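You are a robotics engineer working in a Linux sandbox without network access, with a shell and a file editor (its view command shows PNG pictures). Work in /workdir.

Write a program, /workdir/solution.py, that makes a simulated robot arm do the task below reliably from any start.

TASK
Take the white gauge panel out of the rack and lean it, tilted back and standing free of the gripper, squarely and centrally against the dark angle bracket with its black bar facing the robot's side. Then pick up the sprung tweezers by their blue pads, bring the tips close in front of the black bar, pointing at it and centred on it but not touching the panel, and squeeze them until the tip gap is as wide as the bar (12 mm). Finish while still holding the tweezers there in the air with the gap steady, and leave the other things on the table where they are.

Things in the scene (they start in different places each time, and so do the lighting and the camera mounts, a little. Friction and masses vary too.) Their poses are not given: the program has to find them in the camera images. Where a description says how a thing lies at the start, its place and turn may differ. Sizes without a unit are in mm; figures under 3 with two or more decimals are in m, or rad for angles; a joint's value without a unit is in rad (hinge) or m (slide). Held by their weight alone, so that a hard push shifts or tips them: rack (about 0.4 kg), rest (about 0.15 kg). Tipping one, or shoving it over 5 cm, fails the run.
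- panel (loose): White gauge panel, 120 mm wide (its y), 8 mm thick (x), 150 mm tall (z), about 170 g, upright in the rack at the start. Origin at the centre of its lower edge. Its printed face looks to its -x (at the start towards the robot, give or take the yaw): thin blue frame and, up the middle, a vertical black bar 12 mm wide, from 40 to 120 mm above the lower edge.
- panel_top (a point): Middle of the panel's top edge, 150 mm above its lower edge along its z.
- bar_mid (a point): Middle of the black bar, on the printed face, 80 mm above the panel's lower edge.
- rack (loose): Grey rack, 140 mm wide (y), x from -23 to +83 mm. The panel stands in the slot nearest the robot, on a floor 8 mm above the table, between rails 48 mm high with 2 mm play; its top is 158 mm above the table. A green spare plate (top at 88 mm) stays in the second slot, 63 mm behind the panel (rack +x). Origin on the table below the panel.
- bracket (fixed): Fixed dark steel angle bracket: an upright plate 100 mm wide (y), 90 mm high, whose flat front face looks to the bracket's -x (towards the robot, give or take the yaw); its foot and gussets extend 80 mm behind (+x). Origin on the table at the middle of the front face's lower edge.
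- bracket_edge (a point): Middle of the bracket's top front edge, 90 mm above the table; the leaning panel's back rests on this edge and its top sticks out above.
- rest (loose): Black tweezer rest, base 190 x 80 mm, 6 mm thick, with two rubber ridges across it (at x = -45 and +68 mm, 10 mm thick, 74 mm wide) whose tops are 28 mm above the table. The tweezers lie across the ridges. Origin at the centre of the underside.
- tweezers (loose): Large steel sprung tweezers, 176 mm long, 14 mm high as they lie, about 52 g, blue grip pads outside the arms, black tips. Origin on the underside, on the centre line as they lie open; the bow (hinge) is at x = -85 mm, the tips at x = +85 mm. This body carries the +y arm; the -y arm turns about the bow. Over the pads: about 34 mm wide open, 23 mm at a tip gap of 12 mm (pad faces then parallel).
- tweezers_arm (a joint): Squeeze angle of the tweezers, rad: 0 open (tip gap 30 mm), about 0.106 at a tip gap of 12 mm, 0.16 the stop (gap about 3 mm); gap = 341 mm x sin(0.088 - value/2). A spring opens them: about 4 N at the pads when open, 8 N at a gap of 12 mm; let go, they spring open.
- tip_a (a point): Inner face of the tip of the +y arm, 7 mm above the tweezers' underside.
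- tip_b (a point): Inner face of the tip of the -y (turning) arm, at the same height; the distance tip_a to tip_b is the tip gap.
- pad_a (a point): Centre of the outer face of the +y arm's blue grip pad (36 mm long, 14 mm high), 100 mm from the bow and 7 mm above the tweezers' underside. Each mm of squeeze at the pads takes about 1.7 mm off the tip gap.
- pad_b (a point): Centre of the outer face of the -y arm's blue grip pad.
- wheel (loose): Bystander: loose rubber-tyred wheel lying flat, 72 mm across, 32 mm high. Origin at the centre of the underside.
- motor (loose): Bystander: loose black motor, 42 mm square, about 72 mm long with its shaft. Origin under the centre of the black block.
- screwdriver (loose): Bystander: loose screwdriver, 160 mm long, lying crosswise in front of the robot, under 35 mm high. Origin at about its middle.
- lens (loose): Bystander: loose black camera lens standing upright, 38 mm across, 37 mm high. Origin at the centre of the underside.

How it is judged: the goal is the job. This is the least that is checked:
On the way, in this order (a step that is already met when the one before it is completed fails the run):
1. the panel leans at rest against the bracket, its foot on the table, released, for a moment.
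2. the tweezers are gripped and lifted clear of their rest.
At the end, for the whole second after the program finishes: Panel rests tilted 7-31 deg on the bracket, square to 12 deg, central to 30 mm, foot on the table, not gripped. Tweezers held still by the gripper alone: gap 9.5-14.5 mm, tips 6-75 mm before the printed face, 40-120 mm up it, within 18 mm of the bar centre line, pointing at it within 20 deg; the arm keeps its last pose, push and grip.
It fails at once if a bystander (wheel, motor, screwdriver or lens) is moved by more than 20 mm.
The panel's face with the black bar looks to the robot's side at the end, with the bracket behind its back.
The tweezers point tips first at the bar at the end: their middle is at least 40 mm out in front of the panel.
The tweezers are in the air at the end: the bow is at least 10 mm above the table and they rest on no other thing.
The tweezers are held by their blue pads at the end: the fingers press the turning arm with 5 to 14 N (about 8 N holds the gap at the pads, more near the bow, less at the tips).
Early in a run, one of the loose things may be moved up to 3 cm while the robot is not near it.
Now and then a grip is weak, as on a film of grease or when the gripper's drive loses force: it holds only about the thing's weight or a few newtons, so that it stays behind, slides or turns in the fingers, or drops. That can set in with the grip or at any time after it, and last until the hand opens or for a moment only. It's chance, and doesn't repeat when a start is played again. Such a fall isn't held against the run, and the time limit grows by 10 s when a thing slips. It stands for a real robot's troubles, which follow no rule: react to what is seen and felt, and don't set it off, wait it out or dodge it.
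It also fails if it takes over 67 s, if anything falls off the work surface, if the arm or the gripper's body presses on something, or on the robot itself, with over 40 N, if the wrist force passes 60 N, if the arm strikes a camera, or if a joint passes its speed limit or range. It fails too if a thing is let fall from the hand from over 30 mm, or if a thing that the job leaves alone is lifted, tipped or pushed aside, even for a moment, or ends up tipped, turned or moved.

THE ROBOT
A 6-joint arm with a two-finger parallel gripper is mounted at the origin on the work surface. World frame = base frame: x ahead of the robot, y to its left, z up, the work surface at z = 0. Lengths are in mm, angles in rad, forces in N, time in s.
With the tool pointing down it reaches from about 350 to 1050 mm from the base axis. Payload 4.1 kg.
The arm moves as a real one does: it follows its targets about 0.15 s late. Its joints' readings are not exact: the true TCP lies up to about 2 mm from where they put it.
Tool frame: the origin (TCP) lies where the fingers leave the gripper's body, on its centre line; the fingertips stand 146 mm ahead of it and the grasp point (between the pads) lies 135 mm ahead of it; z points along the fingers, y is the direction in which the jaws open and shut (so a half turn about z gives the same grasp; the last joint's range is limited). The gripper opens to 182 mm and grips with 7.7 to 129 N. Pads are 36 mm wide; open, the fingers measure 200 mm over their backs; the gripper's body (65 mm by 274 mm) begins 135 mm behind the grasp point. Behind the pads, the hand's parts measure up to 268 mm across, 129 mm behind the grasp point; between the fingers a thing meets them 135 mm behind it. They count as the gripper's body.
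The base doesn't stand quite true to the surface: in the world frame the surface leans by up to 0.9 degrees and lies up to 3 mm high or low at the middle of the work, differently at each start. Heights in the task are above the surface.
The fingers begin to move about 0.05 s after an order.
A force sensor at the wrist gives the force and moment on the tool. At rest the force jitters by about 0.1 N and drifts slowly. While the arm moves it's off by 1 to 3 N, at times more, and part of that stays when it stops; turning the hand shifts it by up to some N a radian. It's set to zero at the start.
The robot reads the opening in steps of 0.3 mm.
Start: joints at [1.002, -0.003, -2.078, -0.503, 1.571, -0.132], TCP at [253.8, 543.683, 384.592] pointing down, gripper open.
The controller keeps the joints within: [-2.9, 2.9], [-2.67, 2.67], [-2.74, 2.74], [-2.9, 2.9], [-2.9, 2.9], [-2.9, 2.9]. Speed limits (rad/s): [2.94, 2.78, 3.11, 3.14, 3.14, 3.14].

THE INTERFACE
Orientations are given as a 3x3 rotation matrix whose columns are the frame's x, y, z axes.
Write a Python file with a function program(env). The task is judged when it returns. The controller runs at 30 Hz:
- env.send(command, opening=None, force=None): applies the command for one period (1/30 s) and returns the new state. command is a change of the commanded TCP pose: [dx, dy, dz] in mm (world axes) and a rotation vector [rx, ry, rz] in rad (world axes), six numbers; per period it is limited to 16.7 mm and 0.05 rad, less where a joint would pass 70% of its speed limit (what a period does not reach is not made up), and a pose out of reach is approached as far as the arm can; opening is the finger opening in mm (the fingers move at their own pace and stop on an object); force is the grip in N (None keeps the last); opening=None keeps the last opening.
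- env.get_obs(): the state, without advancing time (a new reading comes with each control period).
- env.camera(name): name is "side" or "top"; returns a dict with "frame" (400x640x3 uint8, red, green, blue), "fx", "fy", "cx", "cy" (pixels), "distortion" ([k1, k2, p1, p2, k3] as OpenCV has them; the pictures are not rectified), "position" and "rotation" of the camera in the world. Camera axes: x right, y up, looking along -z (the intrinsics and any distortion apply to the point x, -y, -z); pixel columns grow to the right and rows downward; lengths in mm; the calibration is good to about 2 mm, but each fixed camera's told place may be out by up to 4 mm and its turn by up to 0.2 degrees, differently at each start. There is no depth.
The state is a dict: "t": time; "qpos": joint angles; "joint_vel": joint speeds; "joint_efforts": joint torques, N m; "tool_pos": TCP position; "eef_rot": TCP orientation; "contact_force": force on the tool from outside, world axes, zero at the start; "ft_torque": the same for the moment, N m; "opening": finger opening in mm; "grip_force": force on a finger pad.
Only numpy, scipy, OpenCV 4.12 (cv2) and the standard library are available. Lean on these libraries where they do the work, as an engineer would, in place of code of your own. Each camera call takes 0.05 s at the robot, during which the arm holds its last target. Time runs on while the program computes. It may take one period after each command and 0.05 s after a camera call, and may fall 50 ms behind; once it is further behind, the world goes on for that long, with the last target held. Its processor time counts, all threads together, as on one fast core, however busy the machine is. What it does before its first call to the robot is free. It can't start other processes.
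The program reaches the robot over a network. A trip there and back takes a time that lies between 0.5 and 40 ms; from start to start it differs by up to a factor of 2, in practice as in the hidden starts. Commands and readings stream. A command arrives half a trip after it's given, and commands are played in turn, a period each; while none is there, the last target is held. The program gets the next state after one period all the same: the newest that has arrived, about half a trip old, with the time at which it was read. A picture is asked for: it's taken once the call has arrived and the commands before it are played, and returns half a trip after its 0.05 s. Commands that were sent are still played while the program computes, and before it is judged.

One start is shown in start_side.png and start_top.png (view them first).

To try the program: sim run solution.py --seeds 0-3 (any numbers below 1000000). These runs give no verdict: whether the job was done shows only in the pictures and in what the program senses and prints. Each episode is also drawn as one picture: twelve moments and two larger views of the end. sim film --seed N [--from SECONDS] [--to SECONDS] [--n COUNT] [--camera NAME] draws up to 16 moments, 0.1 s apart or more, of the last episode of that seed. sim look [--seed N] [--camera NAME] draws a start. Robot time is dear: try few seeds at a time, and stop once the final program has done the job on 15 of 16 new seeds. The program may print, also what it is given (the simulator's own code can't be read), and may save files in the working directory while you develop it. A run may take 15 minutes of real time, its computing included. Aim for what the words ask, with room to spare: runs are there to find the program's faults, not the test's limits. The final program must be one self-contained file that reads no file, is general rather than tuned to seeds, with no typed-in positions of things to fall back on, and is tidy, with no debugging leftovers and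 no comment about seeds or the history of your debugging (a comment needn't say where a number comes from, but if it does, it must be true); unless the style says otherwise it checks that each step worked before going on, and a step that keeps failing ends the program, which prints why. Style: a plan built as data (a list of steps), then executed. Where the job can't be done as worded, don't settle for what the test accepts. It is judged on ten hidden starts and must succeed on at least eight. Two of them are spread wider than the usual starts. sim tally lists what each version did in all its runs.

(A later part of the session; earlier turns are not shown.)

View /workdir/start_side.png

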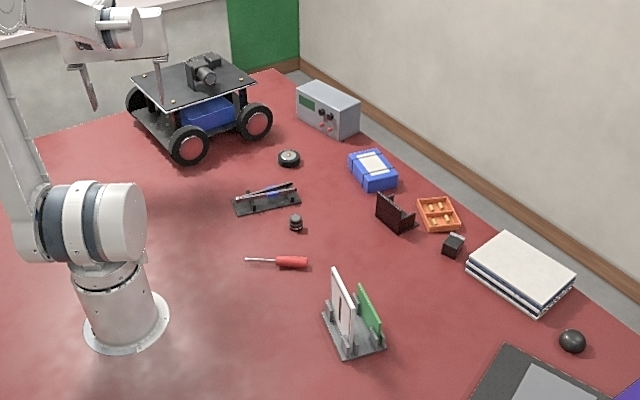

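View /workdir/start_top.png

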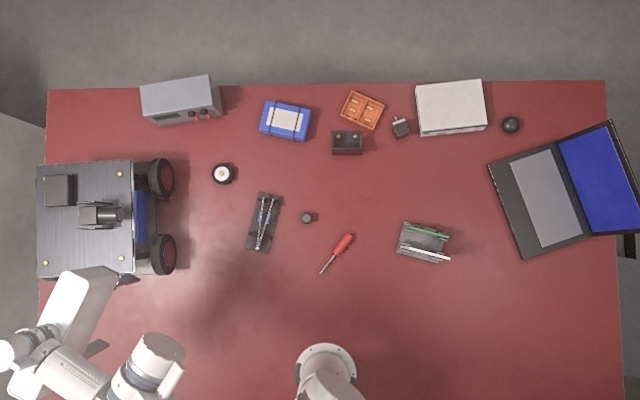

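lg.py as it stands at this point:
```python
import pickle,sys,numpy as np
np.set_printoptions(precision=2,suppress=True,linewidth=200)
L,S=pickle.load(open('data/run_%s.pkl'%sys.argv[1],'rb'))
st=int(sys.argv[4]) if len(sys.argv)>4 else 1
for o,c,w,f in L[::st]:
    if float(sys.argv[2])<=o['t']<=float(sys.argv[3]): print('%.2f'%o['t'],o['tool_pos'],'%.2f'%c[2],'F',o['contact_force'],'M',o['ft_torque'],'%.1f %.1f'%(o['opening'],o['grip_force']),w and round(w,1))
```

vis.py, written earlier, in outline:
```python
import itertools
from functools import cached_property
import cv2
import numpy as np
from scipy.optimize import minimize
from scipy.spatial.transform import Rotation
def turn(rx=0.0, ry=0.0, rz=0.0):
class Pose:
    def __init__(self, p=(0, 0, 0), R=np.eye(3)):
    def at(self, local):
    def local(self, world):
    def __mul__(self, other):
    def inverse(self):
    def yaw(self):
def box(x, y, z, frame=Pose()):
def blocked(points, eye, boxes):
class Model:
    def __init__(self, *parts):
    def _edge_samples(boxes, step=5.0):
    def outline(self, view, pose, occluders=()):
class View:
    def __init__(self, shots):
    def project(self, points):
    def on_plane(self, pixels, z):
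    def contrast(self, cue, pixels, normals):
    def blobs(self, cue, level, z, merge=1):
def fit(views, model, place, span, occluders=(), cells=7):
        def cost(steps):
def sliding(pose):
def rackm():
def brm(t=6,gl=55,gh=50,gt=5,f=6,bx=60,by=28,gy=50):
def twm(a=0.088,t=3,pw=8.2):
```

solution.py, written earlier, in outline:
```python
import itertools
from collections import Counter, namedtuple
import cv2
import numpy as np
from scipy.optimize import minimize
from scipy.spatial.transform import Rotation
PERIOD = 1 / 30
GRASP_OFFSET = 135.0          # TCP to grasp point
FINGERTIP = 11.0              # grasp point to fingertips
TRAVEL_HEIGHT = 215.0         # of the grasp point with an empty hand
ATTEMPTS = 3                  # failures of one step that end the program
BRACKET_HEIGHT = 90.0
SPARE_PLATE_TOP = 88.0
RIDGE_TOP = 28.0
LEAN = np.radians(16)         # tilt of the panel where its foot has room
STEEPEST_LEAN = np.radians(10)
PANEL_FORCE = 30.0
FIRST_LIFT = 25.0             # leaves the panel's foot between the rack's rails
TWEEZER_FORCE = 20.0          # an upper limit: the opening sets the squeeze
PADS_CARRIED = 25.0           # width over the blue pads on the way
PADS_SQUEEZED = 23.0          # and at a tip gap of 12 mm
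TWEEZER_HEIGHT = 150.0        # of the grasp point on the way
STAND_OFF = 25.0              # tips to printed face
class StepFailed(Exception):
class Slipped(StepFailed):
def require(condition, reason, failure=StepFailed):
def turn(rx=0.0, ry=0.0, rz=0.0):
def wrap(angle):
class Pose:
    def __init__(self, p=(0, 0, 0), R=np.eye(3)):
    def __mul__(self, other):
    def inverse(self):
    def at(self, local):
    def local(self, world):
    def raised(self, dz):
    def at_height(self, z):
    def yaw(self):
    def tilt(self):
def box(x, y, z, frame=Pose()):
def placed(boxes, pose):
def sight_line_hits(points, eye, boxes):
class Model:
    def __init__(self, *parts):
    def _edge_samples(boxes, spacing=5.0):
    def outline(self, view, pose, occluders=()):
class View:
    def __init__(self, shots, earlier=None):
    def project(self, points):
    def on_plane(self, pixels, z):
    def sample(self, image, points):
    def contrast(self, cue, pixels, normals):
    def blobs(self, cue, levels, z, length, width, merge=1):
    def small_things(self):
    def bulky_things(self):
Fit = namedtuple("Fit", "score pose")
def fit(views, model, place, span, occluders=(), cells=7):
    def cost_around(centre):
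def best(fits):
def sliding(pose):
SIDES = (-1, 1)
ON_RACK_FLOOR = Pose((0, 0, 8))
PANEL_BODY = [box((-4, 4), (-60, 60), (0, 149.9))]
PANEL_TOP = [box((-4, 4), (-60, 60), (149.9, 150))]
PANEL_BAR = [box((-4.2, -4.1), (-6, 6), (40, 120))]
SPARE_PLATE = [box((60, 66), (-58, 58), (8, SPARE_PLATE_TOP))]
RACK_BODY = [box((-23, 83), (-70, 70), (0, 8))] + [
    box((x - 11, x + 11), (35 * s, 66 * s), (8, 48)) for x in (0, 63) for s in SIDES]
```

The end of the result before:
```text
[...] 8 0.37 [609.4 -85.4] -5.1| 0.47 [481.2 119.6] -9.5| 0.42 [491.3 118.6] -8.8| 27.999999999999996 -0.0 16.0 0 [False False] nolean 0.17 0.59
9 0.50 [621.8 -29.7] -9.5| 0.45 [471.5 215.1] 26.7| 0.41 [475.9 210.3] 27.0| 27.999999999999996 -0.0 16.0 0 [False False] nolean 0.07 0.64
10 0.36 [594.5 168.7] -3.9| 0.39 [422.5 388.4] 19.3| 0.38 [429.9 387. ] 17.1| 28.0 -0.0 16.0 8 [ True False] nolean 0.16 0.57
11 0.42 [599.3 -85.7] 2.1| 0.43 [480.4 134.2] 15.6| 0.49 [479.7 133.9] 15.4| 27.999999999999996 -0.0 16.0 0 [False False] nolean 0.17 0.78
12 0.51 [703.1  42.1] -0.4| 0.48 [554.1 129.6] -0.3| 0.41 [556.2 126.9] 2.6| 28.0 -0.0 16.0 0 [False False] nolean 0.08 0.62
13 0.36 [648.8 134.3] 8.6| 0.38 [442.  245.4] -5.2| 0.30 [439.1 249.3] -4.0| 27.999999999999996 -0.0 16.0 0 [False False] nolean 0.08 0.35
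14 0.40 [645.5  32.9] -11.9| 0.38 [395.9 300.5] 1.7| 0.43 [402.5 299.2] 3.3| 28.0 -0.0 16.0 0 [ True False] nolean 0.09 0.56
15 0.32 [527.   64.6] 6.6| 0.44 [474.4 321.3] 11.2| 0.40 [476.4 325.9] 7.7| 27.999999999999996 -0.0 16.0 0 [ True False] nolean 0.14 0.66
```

```bash
cd /workdir; cat solution.py rec.py > dev.py; for s in 2 10; do sim run dev.py --seeds $s | grep -v -e printed & done; wait
```

```text
seed 10: ran (43.23 s, 0.82 s of it while the program computed)
  peaks (forces smoothed over 0.04 s; joint_speed as a share of its limit): {'wrist_N': 8.32, 'joint_speed': 0.44}
    8.0 s, lift_panel: the panel did not rise with the hand
    Done: the panel leans at 14 deg, and the tweezers' pads are held 23.0 mm wide with 10.9 N.
    log 38253
seed 10 drawn, picture: /workdir/pics/film_48_10.png
1 run
seed 2: ran (48.84 s, 0.75 s of it while the program computed)
  peaks (forces smoothed over 0.04 s; joint_speed as a share of its limit): {'wrist_N': 16.55, 'joint_speed': 0.3}
    16.3 s, check_lean: the panel does not lean as it should
    31.6 s, check_lean: the panel does not lean as it should
    47.0 s, check_lean: the panel does not lean as it should
    Giving up: check_lean failed 3 times (the panel does not lean as it should).
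    log 17470
seed 2 drawn, picture: /workdir/pics/film_47_2.png
1 run
```

```bash
cd /workdir; python3 lg.py 17470 10 13.6 3; python3 lg.py 38253 6.4 8.4 3; python3 lg.py 38253 36 43 8; cat > an.py <<'E'
from solution import *
from vis import draw
import pickle,sys
np.set_printoptions(precision=1,suppress=True,linewidth=200)
ims=[]
for key in sys.argv[1:]:
    L,S=pickle.load(open('data/run_%s.pkl'%key,'rb'))
    V=[(S[i][0],S[i][1],View([S[i][2],S[i+1][2]])) for i in range(0,len(S)-2,2)]
    s0,t0=V[0][2],V[1][2];b=see_bracket(t0).pose
    err=fit([s0], BRACKET, sliding(b), (18, 18, 0.03), cells=9).pose.p-b.p
    for i,(n,o,v) in enumerate(V):
        if n=='top' and o['t']>12:
            s=V[i-1][2];s.eye-=err
            f=see_leaning_panel([v,s],b);r=b.inverse()*f.pose
            print(key,'%.1f %.2f'%(o['t'],f.score),r.p,np.degrees([r.tilt,r.yaw]))
            ims.append(np.vstack([draw(x,[(PANEL,f.pose)],f.pose.at((0,0,60)),5,42) for x in(v,s)]))
cv2.imwrite('pics/z1.png',np.hstack(ims[:4]))
E
python3 an.py 17470 38253
```

View /workdir/pics/z1.png

```text
10.09 [637.5   11.28 368.25] -4.72 F [ 1.37  0.94 -0.18] M [ 0.22 -0.5  -0.03] 7.9 29.9 None
10.19 [638.99  14.48 363.51] -6.63 F [-1.9  -0.3  -1.35] M [ 0.06 -0.16 -0.01] 7.9 29.9 None
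10.29 [641.98  14.74 352.92] -5.65 F [ 0.82 -1.02 -0.33] M [ 0.01 -0.41  0.  ] 7.9 29.9 None
10.39 [641.28  14.82 333.47] -2.20 F [-1.06  0.13 -2.16] M [ 0.01 -0.35  0.  ] 7.9 29.9 None
10.49 [640.12  14.93 316.99] 0.00 F [-1.06 -0.19 -3.81] M [ 0.01 -0.36 -0.  ] 7.9 29.9 None
10.59 [639.57  15.03 309.69] 0.00 F [-0.63 -0.56 -3.01] M [-0.07 -0.34  0.  ] 7.9 29.9 None
10.69 [639.65  15.49 308.82] 0.00 F [ 0.33  0.25 -1.31] M [-0.03 -0.36 -0.  ] 7.9 29.9 None
10.79 [639.55  16.47 308.61] -0.05 F [-0.47 -0.02 -1.76] M [ 0.03 -0.35 -0.  ] 7.9 29.9 None
10.89 [639.49  16.97 308.46] -0.05 F [-0.29 -0.27 -0.9 ] M [ 0.01 -0.35  0.  ] 7.9 29.9 None
10.99 [639.55  17.06 307.23] -0.05 F [ 0.05 -0.39 -1.62] M [ 0.01 -0.35  0.01] 7.9 29.9 None
11.09 [639.55  17.16 305.24] -0.05 F [-0.6  -0.08 -1.57] M [-0.03 -0.36 -0.  ] 7.9 29.9 None
11.19 [639.54  17.33 303.36] -0.05 F [-0.55 -0.13 -1.41] M [ 0.   -0.36 -0.01] 7.9 29.9 None
11.29 [639.97  17.29 302.25] -0.05 F [-1.02  0.31 -1.77] M [ 0.01 -0.32 -0.  ] 7.9 29.9 None
11.39 [642.16  17.07 303.4 ] -0.05 F [-5.07 -0.23 -3.38] M [ 0.12  1.04 -0.18] 7.9 30.0 None
11.49 [643.47  16.94 303.74] 0.21 F [-8.28  0.12 -3.62] M [ 0.17  2.33 -0.33] 8.2 30.2 None
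11.59 [643.46  16.94 303.74] 0.00 F [-8.51  0.04 -3.84] M [ 0.14  2.36 -0.32] 8.2 30.2 None
11.69 [643.46  16.94 303.74] 0.00 F [-8.62 -0.21 -3.62] M [ 0.14  2.36 -0.32] 8.2 30.2 None
11.79 [643.46  16.94 303.74] 0.00 F [-8.5   0.22 -3.74] M [ 0.15  2.36 -0.32] 8.2 30.2 None
11.89 [643.46  16.94 303.74] -0.73 F [-8.58 -0.06 -4.  ] M [ 0.15  2.36 -0.33] 8.2 30.2 None
11.99 [643.46  16.94 303.74] -0.73 F [-8.67 -0.04 -3.75] M [ 0.14  2.36 -0.33] 8.2 30.2 None
12.09 [643.54  16.95 303.69] -0.73 F [-9.93  0.86 -0.97] M [ 0.31  3.03 -0.42] 8.2 30.3 None
12.19 [643.5   16.98 303.49] 0.00 F [-10.29   2.74   4.45] M [ 0.61  3.37 -0.5 ] 8.2 30.4 None
12.29 [643.51  16.97 303.49] 0.00 F [-10.07   2.46   4.05] M [ 0.59  3.37 -0.5 ] 8.2 30.4 9.3
12.39 [643.59  16.93 303.58] 0.00 F [-0.46 -0.3   0.08] M [-0.03 -0.27  0.01] 9.8 0.0 12.8
12.49 [643.59  16.93 303.91] 0.00 F [-0.18 -0.5  -0.23] M [-0.01 -0.27  0.  ] 13.1 0.1 16.2
12.59 [643.61  16.93 305.3 ] 0.00 F [-0.51 -0.68 -0.3 ] M [-0.02 -0.28  0.01] 16.7 0.0 19.7
12.69 [642.76  17.01 305.53] 0.00 F [-0.52 -0.53  0.45] M [-0.01 -0.25  0.  ] 20.0 0.0 23.1
12.79 [641.84  17.1  305.04] 0.00 F [-0.57  0.09  0.01] M [-0.   -0.25 -0.  ] 23.6 0.0 26.6
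12.89 [641.45  17.14 304.8 ] 0.00 F [-0.74  0.38  0.32] M [-0.01 -0.27 -0.  ] 26.9 0.0 30.0
12.99 [641.3   17.15 304.73] 0.00 F [-0.34 -0.29  0.3 ] M [-0.   -0.27  0.  ] 29.5 0.0 34.8
13.09 [641.21  17.16 304.67] 0.00 F [-0.49  0.05  0.11] M [ 0.   -0.27  0.01] 35.8 0.0 42.8
13.19 [641.14  17.17 304.63] 0.00 F [-0.48 -0.33 -0.08] M [-0.   -0.27  0.  ] 43.6 0.0 50.7
13.29 [641.11  17.17 304.6 ] 0.00 F [-0.41  0.02  0.35] M [-0.   -0.27  0.01] 51.5 0.0 58.7
13.39 [641.09  17.17 304.58] 0.65 F [-0.39 -0.04  0.3 ] M [-0.   -0.27  0.  ] 59.4 0.0 None
13.49 [641.08  17.18 304.85] 4.16 F [-0.14 -0.07 -0.06] M [-0.   -0.31  0.  ] 63.3 0.0 None
13.59 [638.27  17.45 305.4 ] 6.07 F [-2.02 -0.74 -3.01] M [ 0.01 -0.22 -0.  ] 64.0 0.0 None
6.43 [ 416.   -332.41  265.57] 0.00 F [ 0.22 -0.06  0.06] M [ 0.03  0.01 -0.02] 22.6 0.0 20.0
6.53 [ 415.88 -332.63  265.61] 0.00 F [ 0.34  0.33 -0.19] M [ 0.04 -0.   -0.02] 19.7 0.0 17.0
6.63 [ 415.56 -333.11  265.67] 0.00 F [ 0.52 -0.26 -0.01] M [ 0.02  0.02 -0.02] 16.7 0.0 14.0
6.73 [ 415.49 -333.25  265.7 ] 0.00 F [ 0.21 -0.37  0.02] M [ 0.03  0.01 -0.01] 13.8 0.0 11.0
6.83 [ 415.48 -333.27  265.71] 0.00 F [ 0.56  0.19 -0.13] M [ 0.04  0.01 -0.02] 10.8 0.0 8.0
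6.93 [ 415.44 -333.29  265.7 ] 0.00 F [-2.95  0.19  2.16] M [0.34 1.15 0.01] 7.9 29.8 5.0
7.03 [ 415.47 -333.28  265.71] 0.00 F [-0.88  0.14  0.73] M [0.2  0.5  0.06] 7.9 29.9 None
7.13 [ 415.46 -333.28  265.69] 0.00 F [-0.91  0.37 -0.18] M [0.17 0.67 0.08] 7.9 18.2 None
7.23 [ 415.45 -333.27  265.69] 0.46 F [-1.08  0.05 -0.33] M [0.12 0.61 0.07] 7.9 14.1 None
7.33 [ 415.28 -333.1   265.61] 1.27 F [-0.62 -0.61  0.36] M [-0.09  0.48  0.07] 7.9 14.1 None
7.43 [ 415.16 -332.93  267.17] 1.81 F [ 0.31 -0.43 -2.08] M [ 0.03 -0.01 -0.01] 7.9 14.1 None
7.53 [ 415.3  -333.1   271.42] 1.96 F [-0.6   0.19 -0.72] M [0.11 0.33 0.02] 7.9 14.1 None
7.63 [ 415.4  -333.21  277.18] 1.67 F [-0.49  0.02 -1.46] M [0.16 0.51 0.05] 7.9 14.1 None
7.73 [ 415.52 -333.34  283.23] 1.02 F [-0.88  0.16 -0.4 ] M [0.19 0.59 0.05] 7.9 14.1 None
7.83 [ 415.67 -333.49  288.18] 0.15 F [-0.33 -0.18 -0.79] M [0.15 0.42 0.05] 7.9 14.1 None
7.93 [ 415.75 -333.57  290.87] 0.00 F [-0.27 -0.21 -0.53] M [0.11 0.32 0.05] 7.9 14.1 None
8.03 [ 415.67 -333.49  291.19] 0.00 F [-0.34 -0.19  1.36] M [0.05 0.29 0.05] 7.9 14.1 None
8.26 [ 415.59 -333.4   291.03] 0.00 F [-0.16 -0.07  1.4 ] M [0.04 0.27 0.05] 7.9 14.1 None
8.36 [ 415.57 -333.39  291.01] 0.00 F [-0.2  -0.01  1.54] M [0.03 0.26 0.04] 7.9 14.1 None
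36.23 [447.78 362.71 167.81] 0.00 F [-0.01 -0.04  0.42] M [-0.43 -0.14 -0.  ] 46.2 0.0 43.9
36.50 [447.78 362.71 167.82] 0.00 F [-0.21 -0.18  0.46] M [-0.43 -0.13  0.01] 39.7 0.0 37.3
36.77 [447.73 362.86 167.89] 0.00 F [0.28 0.93 2.62] M [ 0.05 -0.14  0.03] 33.1 6.1 30.8
37.03 [447.69 363.15 168.1 ] 0.00 F [-0.42  1.44  3.94] M [0.26 0.02 0.1 ] 26.6 10.2 None
37.30 [447.7  363.16 168.11] 0.00 F [-0.44  2.1   4.24] M [ 0.4  -0.02  0.08] 25.3 11.2 None
37.57 [446.66 362.57 169.51] 5.08 F [ 0.25 -0.31 -1.6 ] M [-0.49 -0.15  0.02] 25.3 9.3 None
37.83 [442.47 360.43 204.19] 6.45 F [-0.75 -0.69 -1.48] M [-0.48 -0.12  0.02] 25.3 9.3 None
38.10 [443.39 360.91 253.99] 2.63 F [-0.43 -0.36  0.62] M [-0.41 -0.16  0.01] 25.3 9.3 None
38.37 [444.91 360.31 277.51] 0.00 F [-0.31  0.94 -0.22] M [-0.33 -0.09  0.01] 25.3 9.3 None
38.63 [446.96 310.94 283.37] 0.00 F [-0.43  0.76  0.04] M [-0.31 -0.15 -0.01] 25.3 9.3 None
38.90 [440.88 216.02 284.35] 0.00 F [-0.18 -0.38 -0.52] M [-0.57 -0.14  0.01] 25.3 9.3 None
39.17 [437.77 162.75 285.05] 0.25 F [-0.24 -1.81  0.69] M [-0.62 -0.16 -0.01] 25.3 9.3 None
39.43 [456.68 162.96 280.68] -0.22 F [-0.67 -0.89  0.12] M [-0.31 -0.21 -0.  ] 25.3 9.3 None
39.70 [498.77 177.12 280.87] 0.00 F [ 0.88  0.37 -1.33] M [-0.02 -0.62 -0.03] 25.3 9.3 None
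40.17 [504.45 183.84 281.79] -0.82 F [ 0.46  0.05 -0.47] M [-0.01 -0.46  0.01] 25.3 9.3 None
40.43 [508.05 184.93 273.61] -3.63 F [-0.48 -0.35  1.12] M [-0.   -0.46  0.01] 25.3 9.3 None
40.70 [520.53 187.05 248.39] -1.84 F [0.25 0.38 0.07] M [-0.02 -0.5  -0.01] 25.3 9.3 None
40.97 [524.27 186.25 232.72] 0.00 F [-0.1  -0.15 -1.54] M [-0.03 -0.49  0.  ] 24.9 9.6 24.0
41.23 [525.05 183.91 232.56] 0.00 F [-0.28 -0.31 -0.57] M [-0.02 -0.48  0.  ] 23.3 10.9 None
41.71 [524.93 183.48 232.33] 0.00 F [ 0.01 -0.03 -0.42] M [-0.02 -0.47 -0.  ] 23.0 10.9 None
17470 16.5 0.58 [-13.6  -5.2   0.4] [ 5.8 -0.5]
17470 16.8 0.57 [-14.   -5.    0.4] [ 6.2 -0.3]
17470 31.8 0.57 [-13.7  -5.    0.4] [ 5.9 -0.4]
17470 32.1 0.57 [-13.9  -4.9   0.4] [ 6.1 -0.4]
17470 47.2 0.58 [-13.8  -4.9   0.4] [ 6.  -0.4]
38253 15.6 0.15 [ -6.7 -34.8   0.1] [ 0.8 -1.6]
38253 32.4 0.58 [-26.8  10.    1. ] [14.2 -0.2]
38253 32.8 0.58 [-26.6   9.6   1. ] [14.   0.4]
```

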